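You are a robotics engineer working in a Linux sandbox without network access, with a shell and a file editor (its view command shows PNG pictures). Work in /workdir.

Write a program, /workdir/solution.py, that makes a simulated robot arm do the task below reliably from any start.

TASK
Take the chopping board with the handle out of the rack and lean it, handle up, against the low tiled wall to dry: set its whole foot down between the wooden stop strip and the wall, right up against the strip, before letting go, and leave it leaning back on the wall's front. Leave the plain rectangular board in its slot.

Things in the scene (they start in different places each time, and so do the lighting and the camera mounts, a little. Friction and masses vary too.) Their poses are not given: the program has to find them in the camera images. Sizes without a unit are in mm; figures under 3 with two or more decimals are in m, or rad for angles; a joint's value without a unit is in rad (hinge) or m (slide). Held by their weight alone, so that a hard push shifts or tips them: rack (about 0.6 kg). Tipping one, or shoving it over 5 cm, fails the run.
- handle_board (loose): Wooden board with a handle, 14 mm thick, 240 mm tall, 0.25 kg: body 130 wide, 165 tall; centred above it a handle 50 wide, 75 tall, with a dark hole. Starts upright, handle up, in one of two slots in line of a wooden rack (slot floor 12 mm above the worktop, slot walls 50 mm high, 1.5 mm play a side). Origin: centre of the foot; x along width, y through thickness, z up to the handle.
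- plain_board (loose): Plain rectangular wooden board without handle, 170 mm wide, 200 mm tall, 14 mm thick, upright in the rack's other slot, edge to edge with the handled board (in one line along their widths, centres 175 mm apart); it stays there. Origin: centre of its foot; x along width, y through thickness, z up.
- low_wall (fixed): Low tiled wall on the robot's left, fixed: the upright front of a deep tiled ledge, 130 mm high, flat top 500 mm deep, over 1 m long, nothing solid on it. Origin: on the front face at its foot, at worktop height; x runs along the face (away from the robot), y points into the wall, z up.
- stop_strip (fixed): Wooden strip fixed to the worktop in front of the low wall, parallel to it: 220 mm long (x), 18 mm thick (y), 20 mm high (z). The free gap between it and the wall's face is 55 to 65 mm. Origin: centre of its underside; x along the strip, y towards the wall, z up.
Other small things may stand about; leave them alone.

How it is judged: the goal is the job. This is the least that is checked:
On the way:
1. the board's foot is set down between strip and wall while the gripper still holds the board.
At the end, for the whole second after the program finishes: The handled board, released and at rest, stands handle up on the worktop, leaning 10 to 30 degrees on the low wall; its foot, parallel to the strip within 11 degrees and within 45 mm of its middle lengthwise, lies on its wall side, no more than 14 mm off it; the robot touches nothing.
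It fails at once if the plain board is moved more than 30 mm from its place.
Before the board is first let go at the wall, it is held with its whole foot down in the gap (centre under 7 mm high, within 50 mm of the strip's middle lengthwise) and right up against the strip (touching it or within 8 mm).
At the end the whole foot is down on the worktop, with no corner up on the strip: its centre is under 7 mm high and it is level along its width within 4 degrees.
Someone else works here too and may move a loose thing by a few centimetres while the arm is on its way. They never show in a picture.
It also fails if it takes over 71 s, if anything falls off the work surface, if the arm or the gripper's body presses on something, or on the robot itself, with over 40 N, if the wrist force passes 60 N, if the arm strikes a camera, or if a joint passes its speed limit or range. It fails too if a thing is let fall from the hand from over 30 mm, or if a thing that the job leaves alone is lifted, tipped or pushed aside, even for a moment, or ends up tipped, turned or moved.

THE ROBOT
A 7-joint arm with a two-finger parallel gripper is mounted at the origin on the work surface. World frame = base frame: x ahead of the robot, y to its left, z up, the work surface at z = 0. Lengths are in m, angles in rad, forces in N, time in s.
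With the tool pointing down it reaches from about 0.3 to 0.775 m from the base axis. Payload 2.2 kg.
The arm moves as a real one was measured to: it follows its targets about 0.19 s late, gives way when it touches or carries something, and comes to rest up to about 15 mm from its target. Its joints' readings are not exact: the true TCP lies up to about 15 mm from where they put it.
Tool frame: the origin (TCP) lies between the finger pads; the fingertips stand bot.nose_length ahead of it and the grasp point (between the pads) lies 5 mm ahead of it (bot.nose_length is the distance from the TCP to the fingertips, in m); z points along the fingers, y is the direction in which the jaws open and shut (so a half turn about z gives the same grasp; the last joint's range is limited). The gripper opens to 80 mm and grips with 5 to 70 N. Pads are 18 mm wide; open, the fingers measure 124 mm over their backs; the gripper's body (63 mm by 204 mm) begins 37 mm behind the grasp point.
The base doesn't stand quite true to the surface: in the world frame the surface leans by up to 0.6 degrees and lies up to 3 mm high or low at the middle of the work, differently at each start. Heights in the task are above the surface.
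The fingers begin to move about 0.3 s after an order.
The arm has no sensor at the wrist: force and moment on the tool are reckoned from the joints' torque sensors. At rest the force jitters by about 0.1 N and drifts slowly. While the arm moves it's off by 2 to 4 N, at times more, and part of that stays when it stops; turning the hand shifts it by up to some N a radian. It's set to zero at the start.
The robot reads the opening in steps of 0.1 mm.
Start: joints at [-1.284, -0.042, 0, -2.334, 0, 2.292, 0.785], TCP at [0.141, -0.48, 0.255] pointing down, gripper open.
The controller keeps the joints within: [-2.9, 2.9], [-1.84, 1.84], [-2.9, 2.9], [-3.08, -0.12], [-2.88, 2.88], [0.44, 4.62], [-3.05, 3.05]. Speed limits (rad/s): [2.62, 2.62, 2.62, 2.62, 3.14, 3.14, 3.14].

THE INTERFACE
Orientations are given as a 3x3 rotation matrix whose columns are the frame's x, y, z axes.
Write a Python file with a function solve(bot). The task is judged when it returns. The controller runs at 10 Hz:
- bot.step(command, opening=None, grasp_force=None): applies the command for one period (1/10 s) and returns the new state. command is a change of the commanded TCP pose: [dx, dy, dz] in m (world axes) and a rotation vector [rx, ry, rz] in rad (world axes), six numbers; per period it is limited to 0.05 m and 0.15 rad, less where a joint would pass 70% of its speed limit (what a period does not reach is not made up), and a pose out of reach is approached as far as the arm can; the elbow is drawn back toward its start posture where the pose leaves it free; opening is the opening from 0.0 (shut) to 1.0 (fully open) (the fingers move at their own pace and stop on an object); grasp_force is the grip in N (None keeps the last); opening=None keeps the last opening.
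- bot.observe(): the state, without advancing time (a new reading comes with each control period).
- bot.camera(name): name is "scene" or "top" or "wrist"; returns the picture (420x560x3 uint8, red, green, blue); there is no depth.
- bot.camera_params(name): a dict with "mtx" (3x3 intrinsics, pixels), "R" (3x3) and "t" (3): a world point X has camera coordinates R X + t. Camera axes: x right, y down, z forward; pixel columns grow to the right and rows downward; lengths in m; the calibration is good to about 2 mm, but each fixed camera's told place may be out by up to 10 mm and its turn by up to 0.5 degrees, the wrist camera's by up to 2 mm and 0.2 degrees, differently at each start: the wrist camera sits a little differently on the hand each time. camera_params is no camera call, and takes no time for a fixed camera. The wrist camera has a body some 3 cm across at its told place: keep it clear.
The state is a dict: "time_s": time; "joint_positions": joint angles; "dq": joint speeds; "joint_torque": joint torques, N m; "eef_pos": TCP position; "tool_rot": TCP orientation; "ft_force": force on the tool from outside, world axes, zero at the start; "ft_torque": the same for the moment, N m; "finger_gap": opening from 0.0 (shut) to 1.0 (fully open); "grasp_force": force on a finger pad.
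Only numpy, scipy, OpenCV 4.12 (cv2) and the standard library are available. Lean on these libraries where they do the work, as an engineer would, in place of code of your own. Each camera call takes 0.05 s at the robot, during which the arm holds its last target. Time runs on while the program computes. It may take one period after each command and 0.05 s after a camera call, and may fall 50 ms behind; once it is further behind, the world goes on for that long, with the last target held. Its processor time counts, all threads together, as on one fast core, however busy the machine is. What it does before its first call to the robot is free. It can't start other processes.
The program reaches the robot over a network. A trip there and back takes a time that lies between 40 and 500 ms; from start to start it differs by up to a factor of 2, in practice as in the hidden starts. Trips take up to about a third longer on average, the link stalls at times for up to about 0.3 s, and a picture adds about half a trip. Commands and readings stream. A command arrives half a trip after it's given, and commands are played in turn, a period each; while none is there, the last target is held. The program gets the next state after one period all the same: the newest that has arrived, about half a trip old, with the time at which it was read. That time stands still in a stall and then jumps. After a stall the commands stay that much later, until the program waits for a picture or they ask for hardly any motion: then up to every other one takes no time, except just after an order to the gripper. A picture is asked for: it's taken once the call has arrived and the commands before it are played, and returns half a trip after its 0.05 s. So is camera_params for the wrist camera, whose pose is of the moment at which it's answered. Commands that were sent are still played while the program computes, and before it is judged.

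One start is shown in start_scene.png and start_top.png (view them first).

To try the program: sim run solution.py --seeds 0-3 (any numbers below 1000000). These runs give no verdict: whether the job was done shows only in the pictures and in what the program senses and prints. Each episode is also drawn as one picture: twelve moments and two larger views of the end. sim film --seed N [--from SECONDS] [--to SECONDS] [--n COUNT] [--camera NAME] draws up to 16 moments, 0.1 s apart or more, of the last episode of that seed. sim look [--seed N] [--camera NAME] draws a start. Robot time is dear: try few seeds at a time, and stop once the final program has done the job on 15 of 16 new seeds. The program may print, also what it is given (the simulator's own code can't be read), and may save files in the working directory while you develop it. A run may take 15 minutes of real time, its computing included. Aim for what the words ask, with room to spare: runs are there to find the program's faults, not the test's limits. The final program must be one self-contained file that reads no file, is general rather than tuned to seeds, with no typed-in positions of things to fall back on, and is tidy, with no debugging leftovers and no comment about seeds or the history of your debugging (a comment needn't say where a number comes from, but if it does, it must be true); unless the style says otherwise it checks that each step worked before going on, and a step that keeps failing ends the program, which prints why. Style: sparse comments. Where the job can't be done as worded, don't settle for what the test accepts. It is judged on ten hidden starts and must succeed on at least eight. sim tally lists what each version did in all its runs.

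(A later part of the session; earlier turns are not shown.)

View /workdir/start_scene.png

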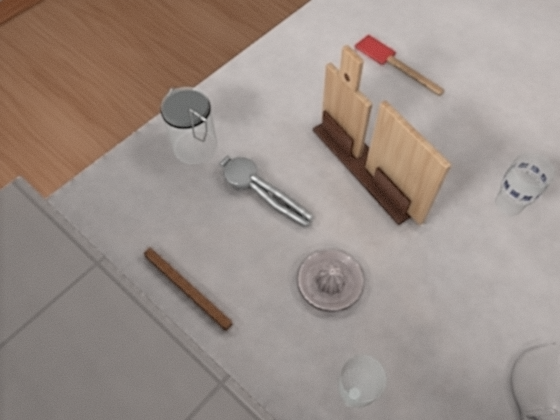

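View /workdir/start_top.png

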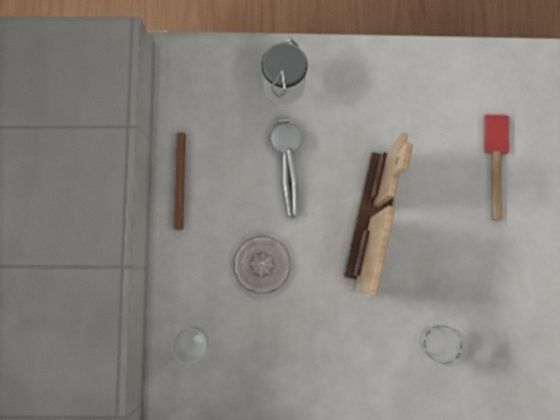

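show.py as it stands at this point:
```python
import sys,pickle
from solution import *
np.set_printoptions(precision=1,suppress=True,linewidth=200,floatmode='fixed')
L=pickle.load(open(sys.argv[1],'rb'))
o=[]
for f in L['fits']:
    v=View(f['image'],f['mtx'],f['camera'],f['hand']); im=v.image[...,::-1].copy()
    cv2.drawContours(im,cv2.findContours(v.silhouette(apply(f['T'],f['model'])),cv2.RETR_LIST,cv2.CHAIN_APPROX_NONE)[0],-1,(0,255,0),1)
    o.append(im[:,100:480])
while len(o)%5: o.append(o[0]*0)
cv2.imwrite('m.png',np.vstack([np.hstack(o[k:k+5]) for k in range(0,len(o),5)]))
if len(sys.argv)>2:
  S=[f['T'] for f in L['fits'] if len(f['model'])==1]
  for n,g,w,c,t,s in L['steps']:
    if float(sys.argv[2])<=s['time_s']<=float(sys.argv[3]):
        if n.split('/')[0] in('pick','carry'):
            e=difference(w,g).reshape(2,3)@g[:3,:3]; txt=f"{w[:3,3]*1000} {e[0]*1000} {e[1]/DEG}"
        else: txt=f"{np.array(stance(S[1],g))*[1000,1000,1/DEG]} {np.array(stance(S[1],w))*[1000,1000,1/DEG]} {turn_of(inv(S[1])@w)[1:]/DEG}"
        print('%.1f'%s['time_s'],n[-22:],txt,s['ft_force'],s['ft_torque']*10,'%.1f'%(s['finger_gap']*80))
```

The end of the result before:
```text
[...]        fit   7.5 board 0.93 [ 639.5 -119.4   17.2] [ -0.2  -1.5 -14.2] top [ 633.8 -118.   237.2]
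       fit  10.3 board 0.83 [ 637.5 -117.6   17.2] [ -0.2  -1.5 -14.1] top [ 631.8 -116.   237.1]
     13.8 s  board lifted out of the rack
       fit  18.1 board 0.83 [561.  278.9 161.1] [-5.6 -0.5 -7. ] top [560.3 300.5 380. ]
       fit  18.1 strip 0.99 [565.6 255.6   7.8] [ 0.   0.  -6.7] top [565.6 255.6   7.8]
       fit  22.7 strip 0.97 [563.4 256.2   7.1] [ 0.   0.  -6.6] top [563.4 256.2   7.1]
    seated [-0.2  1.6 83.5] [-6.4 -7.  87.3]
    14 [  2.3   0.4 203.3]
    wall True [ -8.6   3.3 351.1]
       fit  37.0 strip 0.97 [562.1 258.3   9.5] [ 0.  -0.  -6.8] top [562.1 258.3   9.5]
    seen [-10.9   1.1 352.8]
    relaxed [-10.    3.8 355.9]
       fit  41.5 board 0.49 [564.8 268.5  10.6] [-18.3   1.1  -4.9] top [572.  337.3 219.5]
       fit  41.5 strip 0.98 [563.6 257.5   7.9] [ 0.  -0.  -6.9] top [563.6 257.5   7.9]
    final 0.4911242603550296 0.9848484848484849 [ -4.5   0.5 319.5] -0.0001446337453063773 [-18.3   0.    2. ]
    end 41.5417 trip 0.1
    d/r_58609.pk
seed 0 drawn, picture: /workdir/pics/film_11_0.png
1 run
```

```bash
cd /workdir; python3 show.py d/r_58609.pk 7 42 | awk 'NR%2==0'
```

View /workdir/m.png

View /workdir/pics/film_11_0.png

```text
7.2 k/approach/settle/rest [ 634.3 -108.9  297.0] [-2.0 -1.8 -0.1] [-1.1  1.1 -0.6] [-5.3 -0.2 -0.2] [-0.1  9.1  2.2] 80.0
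7.7 pick/approach/move [ 634.4 -109.1  297.0] [-1.7 -1.3  3.6] [-0.9  1.1 -0.5] [-2.6  0.0 -1.9] [-0.3  4.9  1.1] 80.0
7.9 pick/approach/move [ 634.4 -109.2  296.8] [-1.4  0.7 13.9] [-0.8  1.1 -0.4] [-2.0  0.7 -1.6] [0.9 3.8 1.0] 80.0
8.1 pick/approach/move [ 633.7 -110.1  292.9] [-1.5  2.3 24.2] [-0.7  1.0 -0.4] [-4.3 -0.8 -0.2] [-1.3  7.3  1.7] 80.0
8.3 pick/approach/move [ 632.9 -112.0  281.8] [-1.6  2.9 27.4] [-0.7  1.0 -0.3] [-4.8 -0.9  0.5] [-0.8  8.0  1.8] 80.0
8.5 pick/approach/move [ 632.3 -114.7  266.4] [-1.7  2.1 22.5] [-0.6  1.1 -0.4] [-5.1 -2.4 -0.2] [-3.7  8.7  1.7] 80.0
8.7 pick/approach/move [ 631.7 -117.1  252.6] [-1.9  0.4 12.5] [-0.6  1.1 -0.5] [-4.4 -0.5 -0.5] [-0.2  7.7  1.8] 80.0
8.9 oach/settle/rest/pause [ 631.2 -118.7  243.0] [-2.2 -1.4  2.9] [-0.7  1.1 -0.5] [-4.8 -1.4 -0.1] [-1.8  8.0  1.6] 80.0
9.1 oach/settle/rest/pause [ 631.1 -119.3  240.3] [-2.2 -1.9  0.3] [-0.8  1.1 -0.5] [-6.4 -2.3 -1.2] [-3.9 11.0  2.2] 80.0
9.3 k/approach/settle/rest [ 631.2 -119.2  240.3] [-2.1 -1.8  0.2] [-0.8  1.1 -0.5] [-5.9 -2.1  0.2] [-2.9 10.1  2.0] 80.0
9.4 oach/settle/rest/pause [ 631.3 -119.1  240.3] [-2.1 -1.8  0.2] [-0.8  1.1 -0.5] [-5.7 -1.7 -0.2] [-2.5  9.8  2.0] 80.0
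9.7 oach/settle/rest/pause [ 633.1 -118.5  240.5] [-0.5 -0.7  0.3] [-0.4  0.6 -0.3] [-4.6 -1.8 -1.6] [-3.2  8.3  1.6] 80.0
9.9 k/approach/settle/rest [ 634.5 -117.9  240.0] [ 0.7  0.2 -0.2] [-0.0  0.1 -0.0] [-4.7 -1.7  1.5] [-1.8  7.9  1.7] 80.0
10.4 pick/grip [ 634.6 -118.0  239.8] [ 0.9  0.2 -0.4] [0.0 0.0 0.0] [-4.8 -1.2  0.9] [-1.3  8.2  1.8] 80.0
10.7 pick/grip/pause [ 634.6 -118.0  239.8] [ 0.9  0.2 -0.4] [0.0 0.0 0.0] [-4.7 -1.2  0.9] [-1.3  8.1  1.8] 80.0
10.8 pick/grip/pause [ 634.6 -118.1  239.8] [ 0.9  0.1 -0.4] [0.0 0.0 0.0] [-5.0 -1.1  1.4] [-0.7  8.3  1.8] 80.0
11.0 pick/grip/pause [ 634.6 -118.1  239.8] [ 0.9  0.1 -0.4] [0.0 0.0 0.0] [-4.8 -1.0  1.0] [-0.8  8.3  1.9] 62.7
11.2 pick/grip [ 634.6 -118.0  239.8] [ 0.9  0.1 -0.4] [0.0 0.0 0.0] [-5.3 -1.2  0.6] [-1.3  9.2  2.0] 42.1
11.4 pick/grip [ 634.6 -118.0  239.8] [ 0.9  0.1 -0.4] [0.0 0.0 0.0] [-5.4 -1.1  0.4] [-1.3  9.5  2.1] 23.8
11.7 pick/grip [ 634.7 -117.9  239.7] [ 0.9  0.3 -0.4] [0.0 0.0 0.0] [-5.4 -0.6  0.8] [-0.5  9.3  2.1] 13.6
11.8 pick/move [ 639.6 -118.9   17.2] [ 0.7  0.4 -2.8] [0.0 0.0 0.0] [-5.1 -0.7  0.8] [-0.7  9.1  1.9] 13.6
12.1 pick/move [ 639.6 -118.9   17.2] [ 0.7  0.4 -9.4] [0.0 0.0 0.0] [-5.1 -0.8  1.0] [-0.8  9.0  1.9] 13.6
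12.2 pick/move [ 639.6 -118.9   17.2] [  0.7   0.5 -19.7] [0.0 0.0 0.0] [-5.0 -0.6  0.5] [-0.6  8.9  1.9] 13.6
12.4 pick/move [ 639.7 -119.0   17.5] [  0.9   0.4 -32.3] [0.0 0.0 0.0] [-5.2 -0.3 -3.2] [-0.1  9.2  2.1] 13.6
12.7 pick/move [ 643.0 -119.8   22.9] [  4.3   0.4 -40.9] [ 0.1 -0.5  0.0] [-4.0 -0.4 -4.8] [-1.0  7.8  1.6] 13.6
12.8 pick/move [ 645.8 -120.5   36.0] [  7.6   0.4 -41.4] [ 0.1 -1.0 -0.0] [-5.1 -0.9 -3.6] [-1.3  9.4  1.9] 13.6
13.1 pick/move [ 645.6 -120.6   51.3] [  7.8   0.3 -37.8] [ 0.0 -1.1 -0.0] [-3.5 -0.6 -4.0] [-1.0  7.0  1.3] 13.6
13.2 pick/move [ 645.1 -120.6   65.1] [  7.7   0.2 -32.6] [ 0.0 -1.1 -0.0] [-6.3 -1.3 -6.2] [-3.2 12.4  2.3] 13.6
13.4 pick/move [ 644.8 -120.6   75.6] [  7.7   0.1 -26.6] [ 0.0 -1.1 -0.0] [-6.7  1.0 -4.8] [ 1.3 12.7  3.2] 13.6
13.7 pick/pause [ 644.6 -120.6   84.1] [  7.8   0.1 -18.8] [-0.0 -1.1 -0.0] [-5.3 -3.0 -6.1] [-6.0 10.8  1.3] 13.6
13.8 carry/move [ 644.6 -120.6   88.3] [  7.8  -2.4 -17.9] [-0.0 -1.1 -0.0] [-4.9 -0.1 -2.8] [0.2 9.1 2.0] 13.6
14.0 carry/move [ 644.5 -120.5   88.7] [  7.1 -19.4 -40.3] [-0.0 -1.0 -0.0] [-6.0  0.7 -3.7] [ 1.4 11.2  2.7] 13.6
14.2 carry/move [ 644.8 -117.3   92.7] [  5.9 -37.3 -64.7] [-0.0 -0.9  0.2] [-3.8 -0.6 -5.2] [-0.9  7.7  1.5] 13.6
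14.4 carry/move [ 648.9 -102.6  114.4] [  6.5 -31.4 -55.8] [ 0.0 -0.8  1.0] [-5.4 -1.4 -4.3] [-2.2 10.3  2.0] 13.6
14.6 carry/move [654.2 -81.9 143.9] [ 13.2 -21.0 -26.5] [ 0.3 -1.1  0.9] [-4.3 -1.2 -5.0] [-2.9  8.9  1.5] 13.6
14.8 carry/move [656.9 -70.0 159.5] [ 29.4 -40.5 -11.7] [ 0.8 -1.4  0.3] [-4.5 -1.5 -3.9] [-2.8  8.8  1.5] 13.6
15.0 carry/move [656.1 -60.8 159.3] [ 49.6 -80.2 -13.9] [ 1.6 -1.4 -0.7] [-5.2 -2.0 -3.9] [-3.0  9.7  2.0] 13.6
15.2 carry/move [652.5 -17.3 157.6] [ 63.3 -97.7 -17.6] [ 2.8 -1.1 -1.4] [-4.2 -2.7 -4.6] [-4.7  8.1  1.6] 13.6
15.4 carry/move [640.9  40.8 157.8] [  66.8 -105.0  -19.2] [ 3.5 -1.0 -1.6] [-5.8 -0.9 -4.0] [-1.4 10.7  2.7] 13.6
15.7 carry/move [621.6 110.6 159.1] [ 58.3 -95.8 -18.5] [ 3.4 -0.9 -1.3] [-5.8 -2.2 -4.1] [-3.2 10.5  2.1] 13.6
15.8 carry/move [599.9 175.2 158.9] [ 43.4 -77.6 -18.1] [ 3.0 -0.9 -0.9] [-5.7 -0.8 -4.2] [-0.7 10.1  2.1] 13.6
16.0 carry/move [579.1 224.5 160.1] [ 24.8 -54.4 -15.3] [ 2.4 -1.0 -0.3] [-3.9 -0.3 -4.3] [0.4 6.8 1.1] 13.6
16.2 carry/rest/pause [565.0 267.7 161.7] [  6.5 -16.4 -10.3] [ 1.7 -1.0  0.6] [-6.0 -2.2 -2.5] [-1.9 10.2  1.4] 13.6
16.4 carry/rest/pause [561.2 285.4 160.8] [ 0.6  0.6 -9.8] [ 1.4 -0.9  0.9] [-5.8 -1.4 -5.0] [-1.1  9.8  1.4] 13.6
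16.6 carry/rest [555.9 288.0 159.9] [ -5.0   2.6 -10.5] [0.6 0.2 0.7] [-6.5  0.4 -4.7] [ 2.6 11.0  2.0] 13.6
16.8 carry/rest [557.7 284.0 160.7] [ -2.7  -1.1 -10.0] [0.3 0.2 0.3] [-4.5 -1.2 -4.3] [0.0 7.1 1.3] 13.6
17.1 carry/rest [558.6 282.9 161.1] [-1.7 -2.1 -9.8] [0.1 0.1 0.3] [-4.3 -1.9 -2.9] [-0.5  6.8  1.1] 13.6
17.2 carry/rest [559.0 282.4 161.0] [-1.2 -2.6 -9.9] [-0.1 -0.0  0.3] [-5.4 -1.9 -3.9] [-0.9  8.6  1.4] 13.6
17.4 carry/rest [559.6 281.4 161.0] [ -0.5  -3.5 -10.0] [-0.2 -0.1  0.2] [-5.4 -3.8 -4.3] [-4.1  9.0  1.2] 13.6
17.6 carry/rest [560.2 280.4 161.0] [  0.3  -4.4 -10.0] [-0.4 -0.2  0.1] [-6.5 -3.7 -7.1] [-4.6 11.4  1.3] 13.6
18.2 carry/move [561.0 278.9 161.1] [ 0.3 -5.7 -9.4] [-0.6 -0.5 -0.0] [-5.6 -1.0 -5.1] [0.8 9.5 1.4] 13.6
18.4 carry/move [561.1 278.9 161.1] [-4.3 -6.6 -5.4] [-0.6 -0.7 -0.2] [-5.3 -1.8 -4.9] [-0.7  9.0  1.2] 13.6
18.6 carry/move [561.9 278.6 160.7] [-6.4 -7.4 -3.4] [-0.6 -0.8 -0.5] [-4.9 -1.5 -3.7] [0.1 8.1 1.1] 13.6
18.8 carry/move [566.0 278.3 156.7] [-2.3 -7.3 -1.9] [-0.6 -0.6 -0.7] [-5.7 -1.5 -4.5] [-0.1  9.4  1.3] 13.6
19.0 carry/move [568.7 278.2 152.7] [ 0.4 -8.0  9.4] [-0.7 -0.4 -0.7] [-4.9 -2.4 -3.9] [-1.3  7.8  1.1] 13.6
19.2 carry/move [567.3 278.0 148.0] [-0.9 -9.9 26.6] [-0.9 -0.1 -0.7] [-4.1  0.3 -2.3] [3.7 6.0 1.0] 13.6
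19.4 carry/move [564.5 277.0 136.8] [ -3.6 -12.4  39.7] [-1.3  0.5 -0.6] [-5.2 -1.9 -3.1] [-0.2  8.0  1.1] 13.6
19.6 carry/move [564.6 277.1 113.1] [ -3.5 -12.1  38.1] [-1.4  0.7 -0.5] [-4.1 -0.1 -2.4] [3.1 5.8 1.0] 13.6
19.8 carry/move [564.5 276.9  87.4] [ -3.6 -11.4  27.7] [-1.5  0.8 -0.3] [-5.8 -2.2 -4.5] [-0.7  9.0  1.2] 13.6
20.0 carry/move [564.0 276.6  65.0] [ -4.0 -10.3  10.7] [-1.5  0.9 -0.1] [-5.7 -0.5 -5.5] [2.0 8.7 1.4] 13.6
20.2 arry/settle/rest/pause [563.5 276.2  51.7] [-4.5 -9.6 -2.5] [-1.5  0.9 -0.0] [-6.0 -1.7 -4.5] [0.1 9.1 1.3] 13.6
20.4 arry/settle/rest/pause [563.3 276.0  47.4] [-4.7 -9.4 -6.8] [-1.5  0.9 -0.1] [-4.5 -3.0 -3.7] [-2.1  6.7  0.9] 13.6
20.6 carry/settle/rest [563.6 276.3  47.4] [-4.4 -9.1 -6.8] [-1.5  0.9 -0.1] [-3.4 -2.3 -3.9] [-0.9  4.7  0.7] 13.6
20.8 arry/settle/rest/pause [563.6 276.4  47.4] [-4.4 -9.0 -6.8] [-1.5  0.9 -0.1] [-3.6 -2.1 -3.6] [-0.5  5.0  0.7] 13.6
21.0 arry/settle/rest/pause [566.3 280.1  47.8] [-2.1 -5.0 -6.0] [-0.9  0.6 -0.3] [-4.8 -0.2 -4.0] [2.6 7.3 1.3] 13.6
21.2 carry/settle/rest [569.9 285.8  48.4] [ 0.8  1.0 -4.9] [-0.2  0.1 -0.4] [-5.6 -0.7 -2.1] [2.0 8.7 1.6] 13.6
21.4 carry/settle/rest [570.2 286.2  48.5] [ 1.0  1.3 -4.8] [-0.2  0.1 -0.4] [-5.2 -0.3 -2.2] [2.5 8.0 1.5] 13.6
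21.6 arry/settle/rest/pause [570.2 286.1  48.5] [ 1.0  1.3 -4.8] [-0.2  0.1 -0.4] [-5.3 -0.1 -3.7] [2.5 8.4 1.5] 13.6
21.8 arry/settle/rest/pause [570.5 286.3  49.1] [ 1.3  1.4 -4.1] [-0.1  0.1 -0.3] [-3.9  0.0 -4.1] [2.7 6.0 1.2] 13.6
22.0 carry/settle/rest [572.0 286.9  52.9] [ 2.7  1.8 -0.4] [ 0.1 -0.2 -0.1] [-5.9 -0.4 -4.0] [1.6 9.7 1.7] 13.6
22.1 carry/settle/rest [572.3 287.0  53.8] [3.0 2.0 0.6] [ 0.2 -0.2 -0.1] [-5.2 -1.1 -4.4] [0.3 8.4 1.5] 13.6
22.9 seat/move [13.3 42.2  5.0] [15.7 46.1  4.8] [-0.2 -0.2] [-4.9 -0.3 -4.9] [1.6 8.0 1.3] 13.6
23.1 seat/move [12.4 33.0  5.0] [15.7 46.1  4.8] [-0.2 -0.2] [-5.0 -1.0 -4.6] [0.6 8.2 1.2] 13.6
23.3 seat/move [11.3 21.7  5.0] [14.5 43.6  4.9] [-0.1 -0.2] [-5.8 -1.0 -4.7] [0.3 9.6 1.6] 13.6
23.5 seat/move [10.4 12.5  5.0] [12.9 35.6  4.9] [-0.1 -0.1] [-4.7  0.3 -2.6] [3.2 7.4 1.3] 13.6
23.7 seat/move [10.0  9.0  5.0] [10.8 25.9  4.9] [-0.1 -0.1] [-7.4 -0.4 -2.2] [ 2.4 11.7  2.0] 13.6
23.9 seat/settle/rest/pause [10.0  9.0  5.0] [ 9.4 17.8  4.9] [-0.1 -0.1] [-5.1 -1.3 -4.4] [0.1 8.2 1.4] 13.6
24.1 seat/settle/rest/pause [10.0  9.0  5.0] [ 8.9 14.8  4.9] [-0.1 -0.1] [-4.0 -1.7 -6.3] [-1.0  6.6  0.9] 13.6
24.1 seat/settle/rest/pause [10.0  9.0  5.0] [ 8.9 14.8  4.9] [-0.1 -0.1] [-4.0 -1.7 -6.3] [-1.0  6.6  0.9] 13.6
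24.5 seat/settle/rest [10.0  9.0  5.0] [ 9.0 14.7  4.9] [-0.1 -0.1] [-3.4 -2.5 -4.7] [-2.2  5.3  0.7] 13.6
24.7 seat/settle/rest/pause [10.0  9.0  5.0] [ 8.9 14.7  4.9] [-0.1 -0.1] [-3.7 -1.9 -4.3] [-1.0  5.9  0.9] 13.6
24.9 seat/settle/rest/pause [10.0  9.0  5.0] [ 9.1 14.0  4.9] [-0.1 -0.0] [-5.7 -1.8 -4.0] [-0.8  9.2  1.4] 13.6
25.1 seat/settle/rest [10.0  9.0  5.0] [9.0 9.9 5.0] [-0.0 -0.0] [-5.5 -0.8 -5.0] [1.0 9.2 1.5] 13.6
25.3 seat/settle/rest [10.0  9.0  5.0] [8.9 8.7 5.0] [0.0 0.0] [-5.4 -0.9 -4.8] [0.5 8.9 1.5] 13.6
25.5 seat/feel [9.2 9.0 5.0] [9.0 8.7 5.0] [0.0 0.0] [-5.2 -0.7 -4.7] [0.9 8.5 1.4] 13.6
25.7 seat/feel [7.6 9.0 5.0] [9.0 8.7 5.0] [0.0 0.0] [-5.2 -0.8 -4.4] [1.0 8.4 1.5] 13.6
25.9 seat/feel [6.0 9.0 5.0] [8.6 8.7 5.0] [0.0 0.0] [-5.9 -0.5 -3.8] [1.7 9.4 1.6] 13.6
26.1 seat/feel [4.4 9.0 5.0] [7.4 8.7 5.0] [-0.0  0.0] [-4.5 -0.6 -2.1] [2.1 6.9 1.3] 13.6
26.3 seat/feel [2.8 9.0 5.0] [6.4 8.7 5.0] [-0.0  0.0] [-5.6 -1.9 -4.7] [-1.1  9.1  1.5] 13.6
26.5 seat/feel [1.2 9.0 5.0] [5.2 8.4 5.1] [-0.0  0.0] [-6.5 -2.7 -4.0] [-2.2 10.6  1.7] 13.6
26.7 seat/feel [-0.4  9.0  5.0] [4.0 7.8 5.1] [-0.0  0.0] [-6.4 -1.9 -4.7] [-1.0 10.5  1.5] 13.6
26.9 seat/feel [-2.0  9.0  5.0] [2.8 7.1 5.1] [-0.0  0.0] [-6.2 -3.2 -4.2] [-3.0 10.1  1.4] 13.6
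26.9 seat/feel [-3.6  9.0  5.0] [2.5 7.0 5.1] [-0.0  0.0] [-5.7 -2.6 -4.6] [-2.1  9.4  1.4] 13.6
27.3 seat/feel [-5.2  9.0  5.0] [0.5 5.9 5.2] [-0.0  0.1] [-3.7 -0.3 -4.9] [1.8 5.9 1.0] 13.6
27.5 seat/feel [-6.8  9.0  5.0] [-0.1  5.6  5.2] [-0.0  0.1] [-4.2 -0.5 -3.8] [1.8 6.6 1.2] 13.6
27.7 seat/feel [-8.4  9.0  5.0] [-0.4  5.2  5.1] [-0.0  0.1] [-5.5  0.1 -4.6] [3.5 8.9 1.6] 13.6
27.9 seat/rest/pause [-6.4  9.0  5.0] [-0.6  4.7  5.1] [-0.0  0.1] [-6.6  0.7 -3.7] [ 5.2 10.7  2.0] 13.6
28.1 seat/rest/pause [-6.4  9.0  5.0] [-0.9  4.3  5.0] [-0.0  0.1] [-6.1 -0.2 -3.4] [ 4.2 10.1  1.7] 13.6
28.3 seat/rest/pause [-6.4  9.0  5.0] [-0.8  4.3  5.0] [-0.0  0.1] [-6.5 -0.1 -3.6] [ 4.3 10.4  1.9] 13.6
28.4 seat/feel [-6.4  9.0  5.0] [-0.8  4.3  5.0] [-0.0  0.1] [-6.0 -0.0 -3.5] [4.5 9.6 1.6] 13.6
28.7 seat/feel [-6.4  7.0  5.0] [-0.8  4.3  5.0] [-0.0  0.1] [-5.3  0.0 -3.6] [4.5 8.4 1.4] 13.6
28.9 seat/feel [-6.4  5.0  5.0] [-0.8  4.3  5.0] [-0.0  0.1] [-5.6  0.3 -3.5] [5.0 8.9 1.5] 13.6
29.1 seat/feel [-6.4  3.0  5.0] [-0.7  3.9  5.0] [-0.1  0.1] [-5.3 -0.6 -3.4] [3.2 8.4 1.4] 13.6
29.3 seat/feel [-6.4  1.0  5.0] [-0.8  2.9  4.9] [-0.1  0.1] [-4.7 -1.0 -4.1] [2.3 7.3 1.2] 13.6
29.5 seat/feel [-6.4 -1.0  5.0] [-0.7  2.0  4.9] [-0.1  0.1] [-5.2 -0.8 -2.9] [2.0 8.7 0.9] 13.6
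29.7 seat/feel [-6.4 -3.0  5.0] [-0.6  1.9  4.9] [-0.2  0.1] [-5.6 -0.4 -2.1] [ 2.1 10.1  1.0] 13.6
29.9 seat/feel [-6.4 -5.0  5.0] [-0.5  1.9  4.9] [-0.2  0.1] [-6.4  0.3 -0.3] [ 3.1 11.7  1.1] 13.6
30.1 seat/feel [-6.4 -7.0  5.0] [-0.4  1.8  4.9] [-0.2  0.1] [-6.4 -0.6  1.1] [ 1.0 12.0  0.9] 13.6
30.1 seat/rest/pause [-6.4 -7.0  5.0] [-0.3  1.7  4.8] [-0.2  0.1] [-6.4 -0.3  1.7] [ 1.6 12.0  0.8] 13.6
30.5 seat/rest/pause [-6.4 -7.0  5.0] [-0.2  1.6  4.8] [-0.3  0.1] [-5.7 -0.3  3.2] [ 0.9 11.2  0.2] 13.6
30.7 lean_back [-6.4 -7.0  5.0] [-0.2  1.6  4.8] [-0.3  0.1] [-5.9 -0.4  3.5] [ 0.8 11.4  0.3] 13.6
30.9 lean_back [-6.4 -7.0  6.2] [-0.2  1.6  4.8] [-0.3  0.2] [-5.9 -0.5  3.9] [ 0.8 11.6  0.3] 13.6
31.1 lean_back [-6.4 -7.0  7.4] [-0.2  1.6  4.8] [-0.3  0.2] [-6.2 -0.5  3.7] [ 0.7 12.1  0.3] 13.6
31.3 lean_back [-6.4 -7.0  8.6] [1.0 1.4 4.8] [-0.3  0.3] [-3.2 -2.4 -0.7] [-5.9  4.9 -0.1] 13.6
31.5 lean_back [-6.4 -7.0  9.8] [1.5 1.0 5.2] [-0.5  0.6] [-5.0 -2.8  1.9] [-6.5  7.0 -0.1] 13.6
31.7 lean_back [-6.4 -7.0 11.0] [1.8 0.6 6.0] [-0.8  0.6] [-3.6 -2.9 -0.1] [-7.4  4.1 -0.4] 13.6
31.8 lean_back [-6.4 -7.0 12.2] [1.9 0.5 6.8] [-0.9  0.7] [-5.4 -2.8  2.3] [-6.5  7.3 -0.1] 13.6
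32.1 lean_back [-6.4 -7.0 13.4] [2.0 0.4 8.3] [-0.9  0.7] [-5.8 -2.1  1.8] [-5.3  7.9  0.0] 13.6
32.3 lean_back/rest/pause [-6.4 -7.0 14.0] [2.0 0.4 9.3] [-0.9  0.7] [-4.9 -2.5  2.5] [-5.5  6.3 -0.3] 13.6
32.5 lean_back/rest/pause [-6.4 -7.0 14.0] [ 2.0  0.4 10.2] [-0.8  0.7] [-5.9 -2.5  0.1] [-5.7  8.3 -0.2] 13.6
32.7 lean_back/rest [-6.4 -7.0 14.0] [ 2.5  0.3 11.3] [-0.9  0.7] [-6.2 -3.1  3.5] [-7.9  8.9 -0.6] 13.6
32.9 lean_back/rest [-6.4 -7.0 14.0] [ 2.3  0.4 11.6] [-0.8  0.7] [-8.5 -2.3  3.5] [-5.5 13.4 -0.4] 13.6
33.1 lean_back/feel [-6.4 -7.0 14.3] [ 2.1  0.5 11.7] [-0.8  0.7] [-8.2 -2.1  4.2] [-4.4 13.1 -0.5] 13.6
33.3 lean_back/feel [-6.4 -7.0 14.9] [ 2.1  0.5 11.7] [-0.9  0.7] [-7.5 -2.0  3.6] [-4.2 12.0 -0.5] 13.6
33.5 lean_back/feel [-6.4 -7.0 15.5] [ 2.0  0.5 11.8] [-0.9  0.7] [-7.2 -1.3  2.8] [-2.7 11.2 -0.3] 13.6
33.7 lean_back/feel [-6.4 -7.0 16.1] [ 2.2  0.4 12.1] [-0.8  0.7] [-5.4 -2.0  1.0] [-4.7  7.8 -0.4] 13.6
33.9 lean_back/feel [-6.4 -7.0 16.7] [ 2.3  0.4 12.7] [-0.8  0.7] [-6.2 -3.4  3.3] [-7.0  8.8 -0.7] 13.6
34.1 lean_back/feel [-6.4 -7.0 17.3] [ 2.4  0.3 13.3] [-0.8  0.7] [-5.5 -1.6  1.7] [-4.1  7.8 -0.7] 13.6
34.3 lean_back/feel [-6.4 -7.0 17.9] [ 2.4  0.3 13.9] [-0.8  0.7] [-5.2 -2.5  1.8] [-5.6  7.0 -0.9] 13.6
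34.5 lean_back/feel [-6.4 -7.0 18.5] [ 2.5  0.3 14.5] [-0.8  0.6] [-6.0 -2.8  3.1] [-6.1  8.4 -1.0] 13.6
34.7 lean_back/feel [-6.4 -7.0 19.1] [ 2.5  0.3 15.1] [-0.8  0.6] [-5.3 -0.1  4.6] [-1.3  7.1 -0.8] 13.6
34.9 lean_back/feel [-6.4 -7.0 19.7] [ 2.6  0.2 15.7] [-0.8  0.6] [-5.0 -2.2  1.0] [-5.0  6.8 -1.1] 13.6
35.1 lean_back/feel [-6.4 -7.0 20.3] [ 2.6  0.2 16.3] [-0.8  0.6] [-4.9 -2.4  0.9] [-5.0  6.6 -1.2] 13.6
35.3 lean_back/feel [-6.4 -7.0 20.9] [ 1.6  0.4 16.9] [-0.7  0.5] [-7.0 -4.3  1.7] [-6.9  9.8 -2.1] 13.6
35.5 lean_back/feel [-6.4 -7.0 21.5] [-0.0  0.7 17.6] [-0.6  0.3] [-6.9 -6.2  1.8] [-8.2  8.8 -3.0] 13.6
35.7 lean_back/feel [-6.4 -7.0 22.1] [-1.6  1.1 18.1] [-0.4  0.2] [-7.2 -7.3  2.1] [-6.4  8.1 -2.8] 13.6
35.9 lean_back/feel [-6.4 -7.0 22.7] [-3.2  1.6 18.6] [-0.3  0.1] [-10.8  -8.6   3.8] [-6.1 13.9 -3.5] 13.6
36.1 lean_back/rest/pause [-6.4 -7.0 22.7] [-5.2  2.2 19.1] [-0.1 -0.0] [-9.0 -9.9  5.8] [-6.1 10.3 -3.5] 13.6
36.3 lean_back/rest/pause [-6.4 -7.0 22.7] [-7.3  2.9 19.7] [ 0.1 -0.1] [-8.9 -9.8  4.0] [-4.0  9.8 -3.7] 13.7
36.5 lean_back/rest [-6.4 -7.0 22.7] [-8.5  3.3 20.1] [ 0.2 -0.2] [-11.2 -10.5   3.6] [-3.8 13.8 -4.4] 13.7
37.1 release/move [-6.6 -6.0 22.5] [-9.0  3.5 20.2] [ 0.2 -0.2] [-11.1 -10.4   4.0] [-3.4 13.9 -4.4] 13.7
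37.3 release/move [-8.1 -0.2 21.1] [-9.2  3.5 20.3] [ 0.2 -0.2] [-9.8 -9.6  4.3] [-1.6 11.2 -3.8] 13.7
37.5 release/move [-8.9  3.5 20.2] [-10.2   3.8  20.5] [ 0.3 -0.3] [-8.7 -7.7  5.1] [ 3.1  8.9 -3.7] 13.8
37.7 release/rest/pause [-8.9  3.5 20.2] [-10.4   3.9  20.5] [ 0.3 -0.3] [-7.9 -5.9  2.5] [ 8.5  6.8 -3.1] 13.8
37.9 release/rest/pause [-8.9  3.5 20.2] [-10.0   3.8  20.4] [ 0.3 -0.4] [-7.6 -4.8  1.5] [10.9  6.5 -2.3] 13.7
38.1 release/grip [-8.9  3.5 20.2] [-10.0   3.8  20.4] [ 0.4 -0.4] [-7.6 -4.9  1.3] [10.6  6.5 -2.3] 13.7
38.3 release/grip/pause [-8.9  3.5 20.2] [-10.0   3.8  20.4] [ 0.4 -0.4] [-7.2 -5.0  1.4] [10.5  5.9 -2.3] 13.7
38.5 release/grip/pause [-8.9  3.5 20.2] [-10.0   3.8  20.4] [ 0.4 -0.4] [-7.2 -4.9  1.4] [10.7  5.7 -2.1] 13.7
38.7 release/grip/pause [-8.9  3.5 20.2] [-10.3   3.5  20.4] [ 0.4 -0.4] [-5.2 -1.4 -1.8] [ 3.6  8.2 -1.0] 30.2
38.9 release/grip [-8.9  3.5 20.2] [-10.3   3.5  20.4] [ 0.4 -0.4] [-4.8 -1.5 -2.0] [ 3.5  7.4 -0.9] 48.4
39.1 release/grip [-8.9  3.5 20.2] [-10.3   3.5  20.4] [ 0.4 -0.4] [-5.0 -0.8 -1.7] [ 4.7  8.0 -1.0] 69.9
39.3 release/grip [-8.9  3.5 20.2] [-10.3   3.5  20.4] [ 0.4 -0.4] [-5.1 -0.8 -1.9] [ 4.7  8.2 -1.0] 79.8
39.5 release/move [-8.2  5.1 20.2] [-10.3   3.5  20.4] [ 0.4 -0.4] [-5.0 -0.9 -1.7] [ 4.7  7.9 -1.0] 80.0
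39.7 release/move [-2.5 17.5 20.2] [-10.3   3.5  20.4] [ 0.4 -0.4] [-4.9 -0.7 -1.5] [ 4.8  7.9 -0.9] 80.0
39.9 release/move [ 6.7 37.6 20.2] [-10.1   3.6  20.4] [ 0.4 -0.4] [-5.0 -0.8 -1.8] [ 4.9  7.9 -1.0] 80.0
40.1 release/move [16.0 57.7 20.2] [-5.5 10.1 20.2] [ 0.0 -0.4] [-6.5 -1.7 -2.3] [ 3.4 10.6 -1.2] 80.0
40.3 release/move [21.7 70.2 20.2] [ 3.1 32.7 20.2] [-0.3 -0.5] [-5.2 -1.1 -2.5] [ 4.1  8.7 -0.9] 80.0
40.5 release/rest/pause [22.4 71.8 20.2] [11.2 57.1 20.3] [-0.6 -0.5] [-3.0 -1.0 -2.3] [ 4.4  4.7 -0.6] 80.0
40.7 release/rest/pause [22.4 71.8 20.2] [16.0 70.9 20.3] [-0.8 -0.7] [-6.3 -0.3 -1.2] [ 5.4 10.6 -1.1] 80.0
40.9 release/rest [22.4 71.8 20.2] [17.3 71.5 20.3] [-0.7 -0.7] [-7.3 -1.1 -0.6] [ 4.1 12.4 -1.5] 80.0
41.1 release/rest [22.4 71.8 20.2] [17.5 69.5 20.4] [-0.7 -0.7] [-4.8 -1.4 -1.2] [ 3.5  7.8 -1.0] 80.0
```

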